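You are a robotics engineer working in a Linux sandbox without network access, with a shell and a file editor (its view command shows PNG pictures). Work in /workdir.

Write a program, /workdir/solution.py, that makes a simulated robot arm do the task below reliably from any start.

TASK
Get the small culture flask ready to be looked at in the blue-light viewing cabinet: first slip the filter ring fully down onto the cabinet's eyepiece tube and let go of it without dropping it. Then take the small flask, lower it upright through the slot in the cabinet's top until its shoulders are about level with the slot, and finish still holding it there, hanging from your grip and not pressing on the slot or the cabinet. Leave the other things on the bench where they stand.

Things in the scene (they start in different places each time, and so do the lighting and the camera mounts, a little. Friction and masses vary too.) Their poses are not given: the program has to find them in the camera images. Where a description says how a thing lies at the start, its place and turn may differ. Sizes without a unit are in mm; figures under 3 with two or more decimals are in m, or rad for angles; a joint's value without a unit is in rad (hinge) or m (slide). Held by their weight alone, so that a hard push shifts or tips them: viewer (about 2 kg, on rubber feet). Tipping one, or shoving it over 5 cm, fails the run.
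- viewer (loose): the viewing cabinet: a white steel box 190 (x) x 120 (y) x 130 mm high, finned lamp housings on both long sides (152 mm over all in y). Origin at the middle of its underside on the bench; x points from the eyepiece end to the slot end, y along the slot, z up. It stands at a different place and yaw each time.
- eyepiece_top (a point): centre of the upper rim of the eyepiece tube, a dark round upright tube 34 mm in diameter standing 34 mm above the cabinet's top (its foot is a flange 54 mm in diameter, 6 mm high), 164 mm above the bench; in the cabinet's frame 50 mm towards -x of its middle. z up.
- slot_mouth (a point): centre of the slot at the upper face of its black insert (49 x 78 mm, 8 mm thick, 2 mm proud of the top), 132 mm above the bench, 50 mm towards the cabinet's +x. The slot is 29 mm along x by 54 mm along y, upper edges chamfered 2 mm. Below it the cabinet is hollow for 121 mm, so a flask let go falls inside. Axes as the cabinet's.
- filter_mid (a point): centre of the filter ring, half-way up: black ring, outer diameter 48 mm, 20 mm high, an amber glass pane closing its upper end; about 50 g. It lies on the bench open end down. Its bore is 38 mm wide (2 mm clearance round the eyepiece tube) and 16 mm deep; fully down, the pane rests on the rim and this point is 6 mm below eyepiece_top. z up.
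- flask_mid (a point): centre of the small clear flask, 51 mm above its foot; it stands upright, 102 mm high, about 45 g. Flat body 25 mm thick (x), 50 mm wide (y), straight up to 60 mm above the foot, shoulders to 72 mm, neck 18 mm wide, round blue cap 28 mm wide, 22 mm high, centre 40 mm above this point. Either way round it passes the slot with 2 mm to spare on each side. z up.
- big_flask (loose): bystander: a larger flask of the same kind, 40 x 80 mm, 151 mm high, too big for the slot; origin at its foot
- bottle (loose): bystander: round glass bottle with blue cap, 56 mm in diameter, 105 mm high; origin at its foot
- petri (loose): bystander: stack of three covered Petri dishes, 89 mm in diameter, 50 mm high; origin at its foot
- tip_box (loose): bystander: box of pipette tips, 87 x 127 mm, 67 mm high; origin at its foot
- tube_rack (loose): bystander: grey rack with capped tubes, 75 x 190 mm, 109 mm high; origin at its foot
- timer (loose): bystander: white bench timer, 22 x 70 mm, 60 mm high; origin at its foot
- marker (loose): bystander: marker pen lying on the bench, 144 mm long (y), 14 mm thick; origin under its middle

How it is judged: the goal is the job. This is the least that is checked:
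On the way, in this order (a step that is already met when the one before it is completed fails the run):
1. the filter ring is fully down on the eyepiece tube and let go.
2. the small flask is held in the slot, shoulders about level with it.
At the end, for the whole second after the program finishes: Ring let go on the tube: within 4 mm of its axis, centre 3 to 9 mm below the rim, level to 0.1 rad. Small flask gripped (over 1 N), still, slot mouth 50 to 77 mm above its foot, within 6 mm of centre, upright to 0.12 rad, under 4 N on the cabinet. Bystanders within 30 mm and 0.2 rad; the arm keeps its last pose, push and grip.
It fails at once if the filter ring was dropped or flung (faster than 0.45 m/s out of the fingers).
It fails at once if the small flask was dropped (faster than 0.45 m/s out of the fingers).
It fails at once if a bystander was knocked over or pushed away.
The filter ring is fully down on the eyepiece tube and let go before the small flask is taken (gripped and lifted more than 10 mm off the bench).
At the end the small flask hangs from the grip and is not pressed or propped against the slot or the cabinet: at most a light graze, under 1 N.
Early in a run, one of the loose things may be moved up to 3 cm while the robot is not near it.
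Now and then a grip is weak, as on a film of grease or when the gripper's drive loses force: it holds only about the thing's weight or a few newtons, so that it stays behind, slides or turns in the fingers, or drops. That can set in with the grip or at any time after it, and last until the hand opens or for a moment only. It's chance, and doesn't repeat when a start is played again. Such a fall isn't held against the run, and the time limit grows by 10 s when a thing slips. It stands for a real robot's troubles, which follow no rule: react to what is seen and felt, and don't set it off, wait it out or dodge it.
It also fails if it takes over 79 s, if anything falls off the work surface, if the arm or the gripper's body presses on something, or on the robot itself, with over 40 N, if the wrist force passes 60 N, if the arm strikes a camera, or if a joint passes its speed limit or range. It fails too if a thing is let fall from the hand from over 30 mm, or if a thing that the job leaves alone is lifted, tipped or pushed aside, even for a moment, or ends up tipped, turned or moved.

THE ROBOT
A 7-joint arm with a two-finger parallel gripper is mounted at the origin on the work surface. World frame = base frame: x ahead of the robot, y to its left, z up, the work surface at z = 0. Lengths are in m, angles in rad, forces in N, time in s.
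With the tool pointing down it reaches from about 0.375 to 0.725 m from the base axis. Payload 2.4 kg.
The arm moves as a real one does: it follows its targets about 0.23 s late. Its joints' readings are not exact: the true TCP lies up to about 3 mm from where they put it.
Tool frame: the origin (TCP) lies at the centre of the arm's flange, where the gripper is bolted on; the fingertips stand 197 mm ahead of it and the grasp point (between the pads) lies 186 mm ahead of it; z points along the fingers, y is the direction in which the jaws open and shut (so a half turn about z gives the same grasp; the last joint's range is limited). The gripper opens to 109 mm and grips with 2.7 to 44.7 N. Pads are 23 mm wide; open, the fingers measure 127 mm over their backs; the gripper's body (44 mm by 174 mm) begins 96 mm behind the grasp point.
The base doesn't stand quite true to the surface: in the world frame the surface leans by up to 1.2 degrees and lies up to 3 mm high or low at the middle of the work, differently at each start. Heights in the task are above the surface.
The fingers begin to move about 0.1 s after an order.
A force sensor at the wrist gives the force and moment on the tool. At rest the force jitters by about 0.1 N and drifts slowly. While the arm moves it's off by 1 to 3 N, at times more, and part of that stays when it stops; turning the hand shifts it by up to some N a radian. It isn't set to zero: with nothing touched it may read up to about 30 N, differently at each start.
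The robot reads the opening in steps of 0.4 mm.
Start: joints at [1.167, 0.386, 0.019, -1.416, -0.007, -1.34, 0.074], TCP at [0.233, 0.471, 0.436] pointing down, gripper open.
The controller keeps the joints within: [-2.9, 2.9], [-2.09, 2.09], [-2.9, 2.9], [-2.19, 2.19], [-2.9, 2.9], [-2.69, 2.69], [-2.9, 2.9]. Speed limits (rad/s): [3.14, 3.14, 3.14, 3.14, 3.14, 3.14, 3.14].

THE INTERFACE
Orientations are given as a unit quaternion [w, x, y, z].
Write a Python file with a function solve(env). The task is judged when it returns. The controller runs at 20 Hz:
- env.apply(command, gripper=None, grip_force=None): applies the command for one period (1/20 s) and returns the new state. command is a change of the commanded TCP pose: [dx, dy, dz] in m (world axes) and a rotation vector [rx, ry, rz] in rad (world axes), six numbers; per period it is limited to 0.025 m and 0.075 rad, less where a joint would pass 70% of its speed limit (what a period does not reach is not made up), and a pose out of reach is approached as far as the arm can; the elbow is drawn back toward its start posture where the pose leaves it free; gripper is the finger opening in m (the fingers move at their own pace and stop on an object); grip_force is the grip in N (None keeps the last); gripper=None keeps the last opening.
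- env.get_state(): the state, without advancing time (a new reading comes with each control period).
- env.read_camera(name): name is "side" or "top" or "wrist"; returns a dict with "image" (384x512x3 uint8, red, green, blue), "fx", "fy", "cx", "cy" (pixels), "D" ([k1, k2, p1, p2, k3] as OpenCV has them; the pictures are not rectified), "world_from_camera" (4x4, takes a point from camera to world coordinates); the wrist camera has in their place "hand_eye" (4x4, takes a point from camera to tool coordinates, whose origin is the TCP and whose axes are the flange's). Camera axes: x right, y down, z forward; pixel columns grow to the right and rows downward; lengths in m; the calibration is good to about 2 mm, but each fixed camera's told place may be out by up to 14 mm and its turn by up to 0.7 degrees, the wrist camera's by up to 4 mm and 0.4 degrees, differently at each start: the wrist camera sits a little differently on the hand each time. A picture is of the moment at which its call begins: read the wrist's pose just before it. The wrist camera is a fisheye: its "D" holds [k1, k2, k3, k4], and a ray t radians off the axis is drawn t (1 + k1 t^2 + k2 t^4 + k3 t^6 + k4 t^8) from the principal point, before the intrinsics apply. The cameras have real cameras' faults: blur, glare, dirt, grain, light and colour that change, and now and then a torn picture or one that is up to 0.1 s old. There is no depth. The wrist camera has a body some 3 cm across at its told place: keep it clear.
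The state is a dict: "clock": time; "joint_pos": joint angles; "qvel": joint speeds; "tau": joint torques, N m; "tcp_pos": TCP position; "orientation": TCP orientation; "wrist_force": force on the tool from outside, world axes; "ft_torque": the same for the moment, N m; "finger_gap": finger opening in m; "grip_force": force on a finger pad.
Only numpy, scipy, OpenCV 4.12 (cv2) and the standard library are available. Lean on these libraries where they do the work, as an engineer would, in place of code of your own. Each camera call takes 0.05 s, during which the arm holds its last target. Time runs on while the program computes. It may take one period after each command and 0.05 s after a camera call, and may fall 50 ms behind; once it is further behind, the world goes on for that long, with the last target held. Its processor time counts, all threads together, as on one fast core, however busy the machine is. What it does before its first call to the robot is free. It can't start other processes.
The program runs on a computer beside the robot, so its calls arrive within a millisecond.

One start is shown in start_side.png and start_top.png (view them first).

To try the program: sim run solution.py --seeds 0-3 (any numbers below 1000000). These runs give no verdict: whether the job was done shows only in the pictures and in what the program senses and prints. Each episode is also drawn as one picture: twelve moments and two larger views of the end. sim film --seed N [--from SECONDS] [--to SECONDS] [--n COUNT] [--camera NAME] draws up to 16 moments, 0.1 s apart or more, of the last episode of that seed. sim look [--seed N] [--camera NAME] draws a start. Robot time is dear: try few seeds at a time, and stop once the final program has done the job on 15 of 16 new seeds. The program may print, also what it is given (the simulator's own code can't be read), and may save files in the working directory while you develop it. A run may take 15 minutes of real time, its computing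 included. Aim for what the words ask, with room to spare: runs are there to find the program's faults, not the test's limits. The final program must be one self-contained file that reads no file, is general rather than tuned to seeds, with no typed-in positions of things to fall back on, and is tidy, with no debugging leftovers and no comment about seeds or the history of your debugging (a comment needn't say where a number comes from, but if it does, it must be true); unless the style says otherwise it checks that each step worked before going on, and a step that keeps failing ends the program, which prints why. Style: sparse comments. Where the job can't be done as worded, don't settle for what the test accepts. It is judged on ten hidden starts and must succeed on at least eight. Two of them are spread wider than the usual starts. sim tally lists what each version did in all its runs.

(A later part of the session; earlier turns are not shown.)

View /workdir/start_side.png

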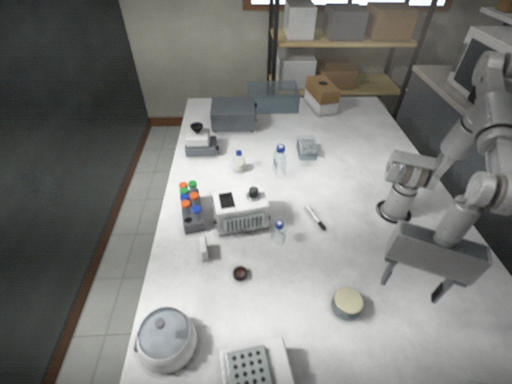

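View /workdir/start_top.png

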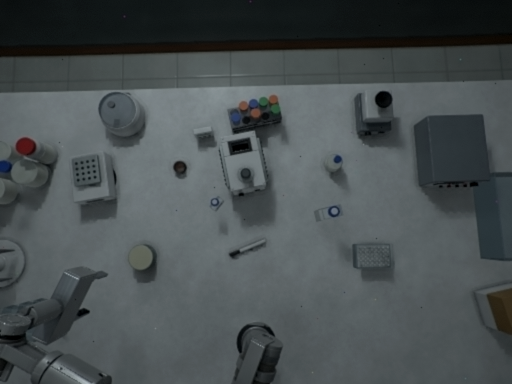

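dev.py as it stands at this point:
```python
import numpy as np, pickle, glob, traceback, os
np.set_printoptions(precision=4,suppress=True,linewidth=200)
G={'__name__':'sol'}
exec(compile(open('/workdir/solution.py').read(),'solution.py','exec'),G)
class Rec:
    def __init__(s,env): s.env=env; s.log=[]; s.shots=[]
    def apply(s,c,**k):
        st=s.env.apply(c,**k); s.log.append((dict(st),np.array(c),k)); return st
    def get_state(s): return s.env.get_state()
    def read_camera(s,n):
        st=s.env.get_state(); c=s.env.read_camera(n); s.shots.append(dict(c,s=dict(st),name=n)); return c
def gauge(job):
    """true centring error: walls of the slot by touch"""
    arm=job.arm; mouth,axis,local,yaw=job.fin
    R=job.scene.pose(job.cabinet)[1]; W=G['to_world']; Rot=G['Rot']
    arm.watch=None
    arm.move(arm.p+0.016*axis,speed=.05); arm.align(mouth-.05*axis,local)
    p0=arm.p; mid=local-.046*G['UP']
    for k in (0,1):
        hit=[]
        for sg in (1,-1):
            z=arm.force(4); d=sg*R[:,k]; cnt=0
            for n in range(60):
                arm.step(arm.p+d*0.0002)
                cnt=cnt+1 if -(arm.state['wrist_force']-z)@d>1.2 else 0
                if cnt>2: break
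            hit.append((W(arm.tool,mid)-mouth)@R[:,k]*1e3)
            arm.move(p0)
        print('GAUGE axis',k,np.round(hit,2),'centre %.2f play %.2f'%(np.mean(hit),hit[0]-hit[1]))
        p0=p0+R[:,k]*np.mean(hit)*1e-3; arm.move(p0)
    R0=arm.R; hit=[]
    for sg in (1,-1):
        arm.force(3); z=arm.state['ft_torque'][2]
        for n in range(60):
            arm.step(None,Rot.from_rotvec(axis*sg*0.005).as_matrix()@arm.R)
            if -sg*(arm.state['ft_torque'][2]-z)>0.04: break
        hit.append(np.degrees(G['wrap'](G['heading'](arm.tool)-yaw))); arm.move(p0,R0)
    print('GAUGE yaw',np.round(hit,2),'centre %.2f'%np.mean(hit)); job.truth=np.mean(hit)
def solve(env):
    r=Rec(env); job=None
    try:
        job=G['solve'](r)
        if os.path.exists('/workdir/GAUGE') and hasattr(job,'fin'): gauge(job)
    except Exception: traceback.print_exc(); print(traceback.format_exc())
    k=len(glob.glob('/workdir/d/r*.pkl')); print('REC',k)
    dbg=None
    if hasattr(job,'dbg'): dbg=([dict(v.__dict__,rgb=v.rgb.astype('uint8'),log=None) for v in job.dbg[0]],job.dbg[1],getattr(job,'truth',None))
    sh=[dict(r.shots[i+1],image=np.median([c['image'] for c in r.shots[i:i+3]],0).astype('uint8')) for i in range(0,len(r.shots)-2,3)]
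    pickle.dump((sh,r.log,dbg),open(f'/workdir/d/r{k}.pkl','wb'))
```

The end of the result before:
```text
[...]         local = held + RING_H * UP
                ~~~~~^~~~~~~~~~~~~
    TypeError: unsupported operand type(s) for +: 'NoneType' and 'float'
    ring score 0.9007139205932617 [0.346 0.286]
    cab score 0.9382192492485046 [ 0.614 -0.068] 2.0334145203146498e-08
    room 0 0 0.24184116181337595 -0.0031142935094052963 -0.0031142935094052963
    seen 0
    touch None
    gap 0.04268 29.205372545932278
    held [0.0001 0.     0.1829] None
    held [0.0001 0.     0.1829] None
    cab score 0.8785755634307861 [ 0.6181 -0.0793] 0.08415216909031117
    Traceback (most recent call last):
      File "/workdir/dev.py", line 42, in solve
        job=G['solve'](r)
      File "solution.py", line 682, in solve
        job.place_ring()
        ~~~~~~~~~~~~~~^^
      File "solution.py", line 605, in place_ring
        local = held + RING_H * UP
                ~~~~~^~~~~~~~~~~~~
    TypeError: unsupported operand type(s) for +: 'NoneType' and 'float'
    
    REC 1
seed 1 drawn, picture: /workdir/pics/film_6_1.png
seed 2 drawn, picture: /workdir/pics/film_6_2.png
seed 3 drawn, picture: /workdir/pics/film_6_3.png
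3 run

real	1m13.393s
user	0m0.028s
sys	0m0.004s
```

```bash
cd /workdir; cat > show.py <<'E'
import pickle,cv2,numpy as np,sys
tiles=[]
for a in sys.argv[1:]:
    k,*sl=a.split(':')
    sh,log,dbg=pickle.load(open(f'd/r{k}.pkl','rb'))
    w=[c for c in sh if c['name']=='wrist']
    if sl: w=w[int(sl[0]):int(sl[1])]
    for c in w:
        im=cv2.resize(c['image'][130:255,185:310,::-1],None,fx=3,fy=3,interpolation=cv2.INTER_CUBIC)
        cv2.putText(im,'%s %.1f'%(k,c['s']['clock']),(5,15),0,.5,(0,0,255)); tiles.append(im)
tiles+=[tiles[0]*0]*(-len(tiles)%5)
cv2.imwrite('d/m.png',np.vstack([np.hstack(tiles[i:i+5]) for i in range(0,len(tiles),5)]))
E
python3 show.py 0 1 2:0:7; wc -l solution.py
```

View /workdir/d/m.png

```text
686 solution.py
```

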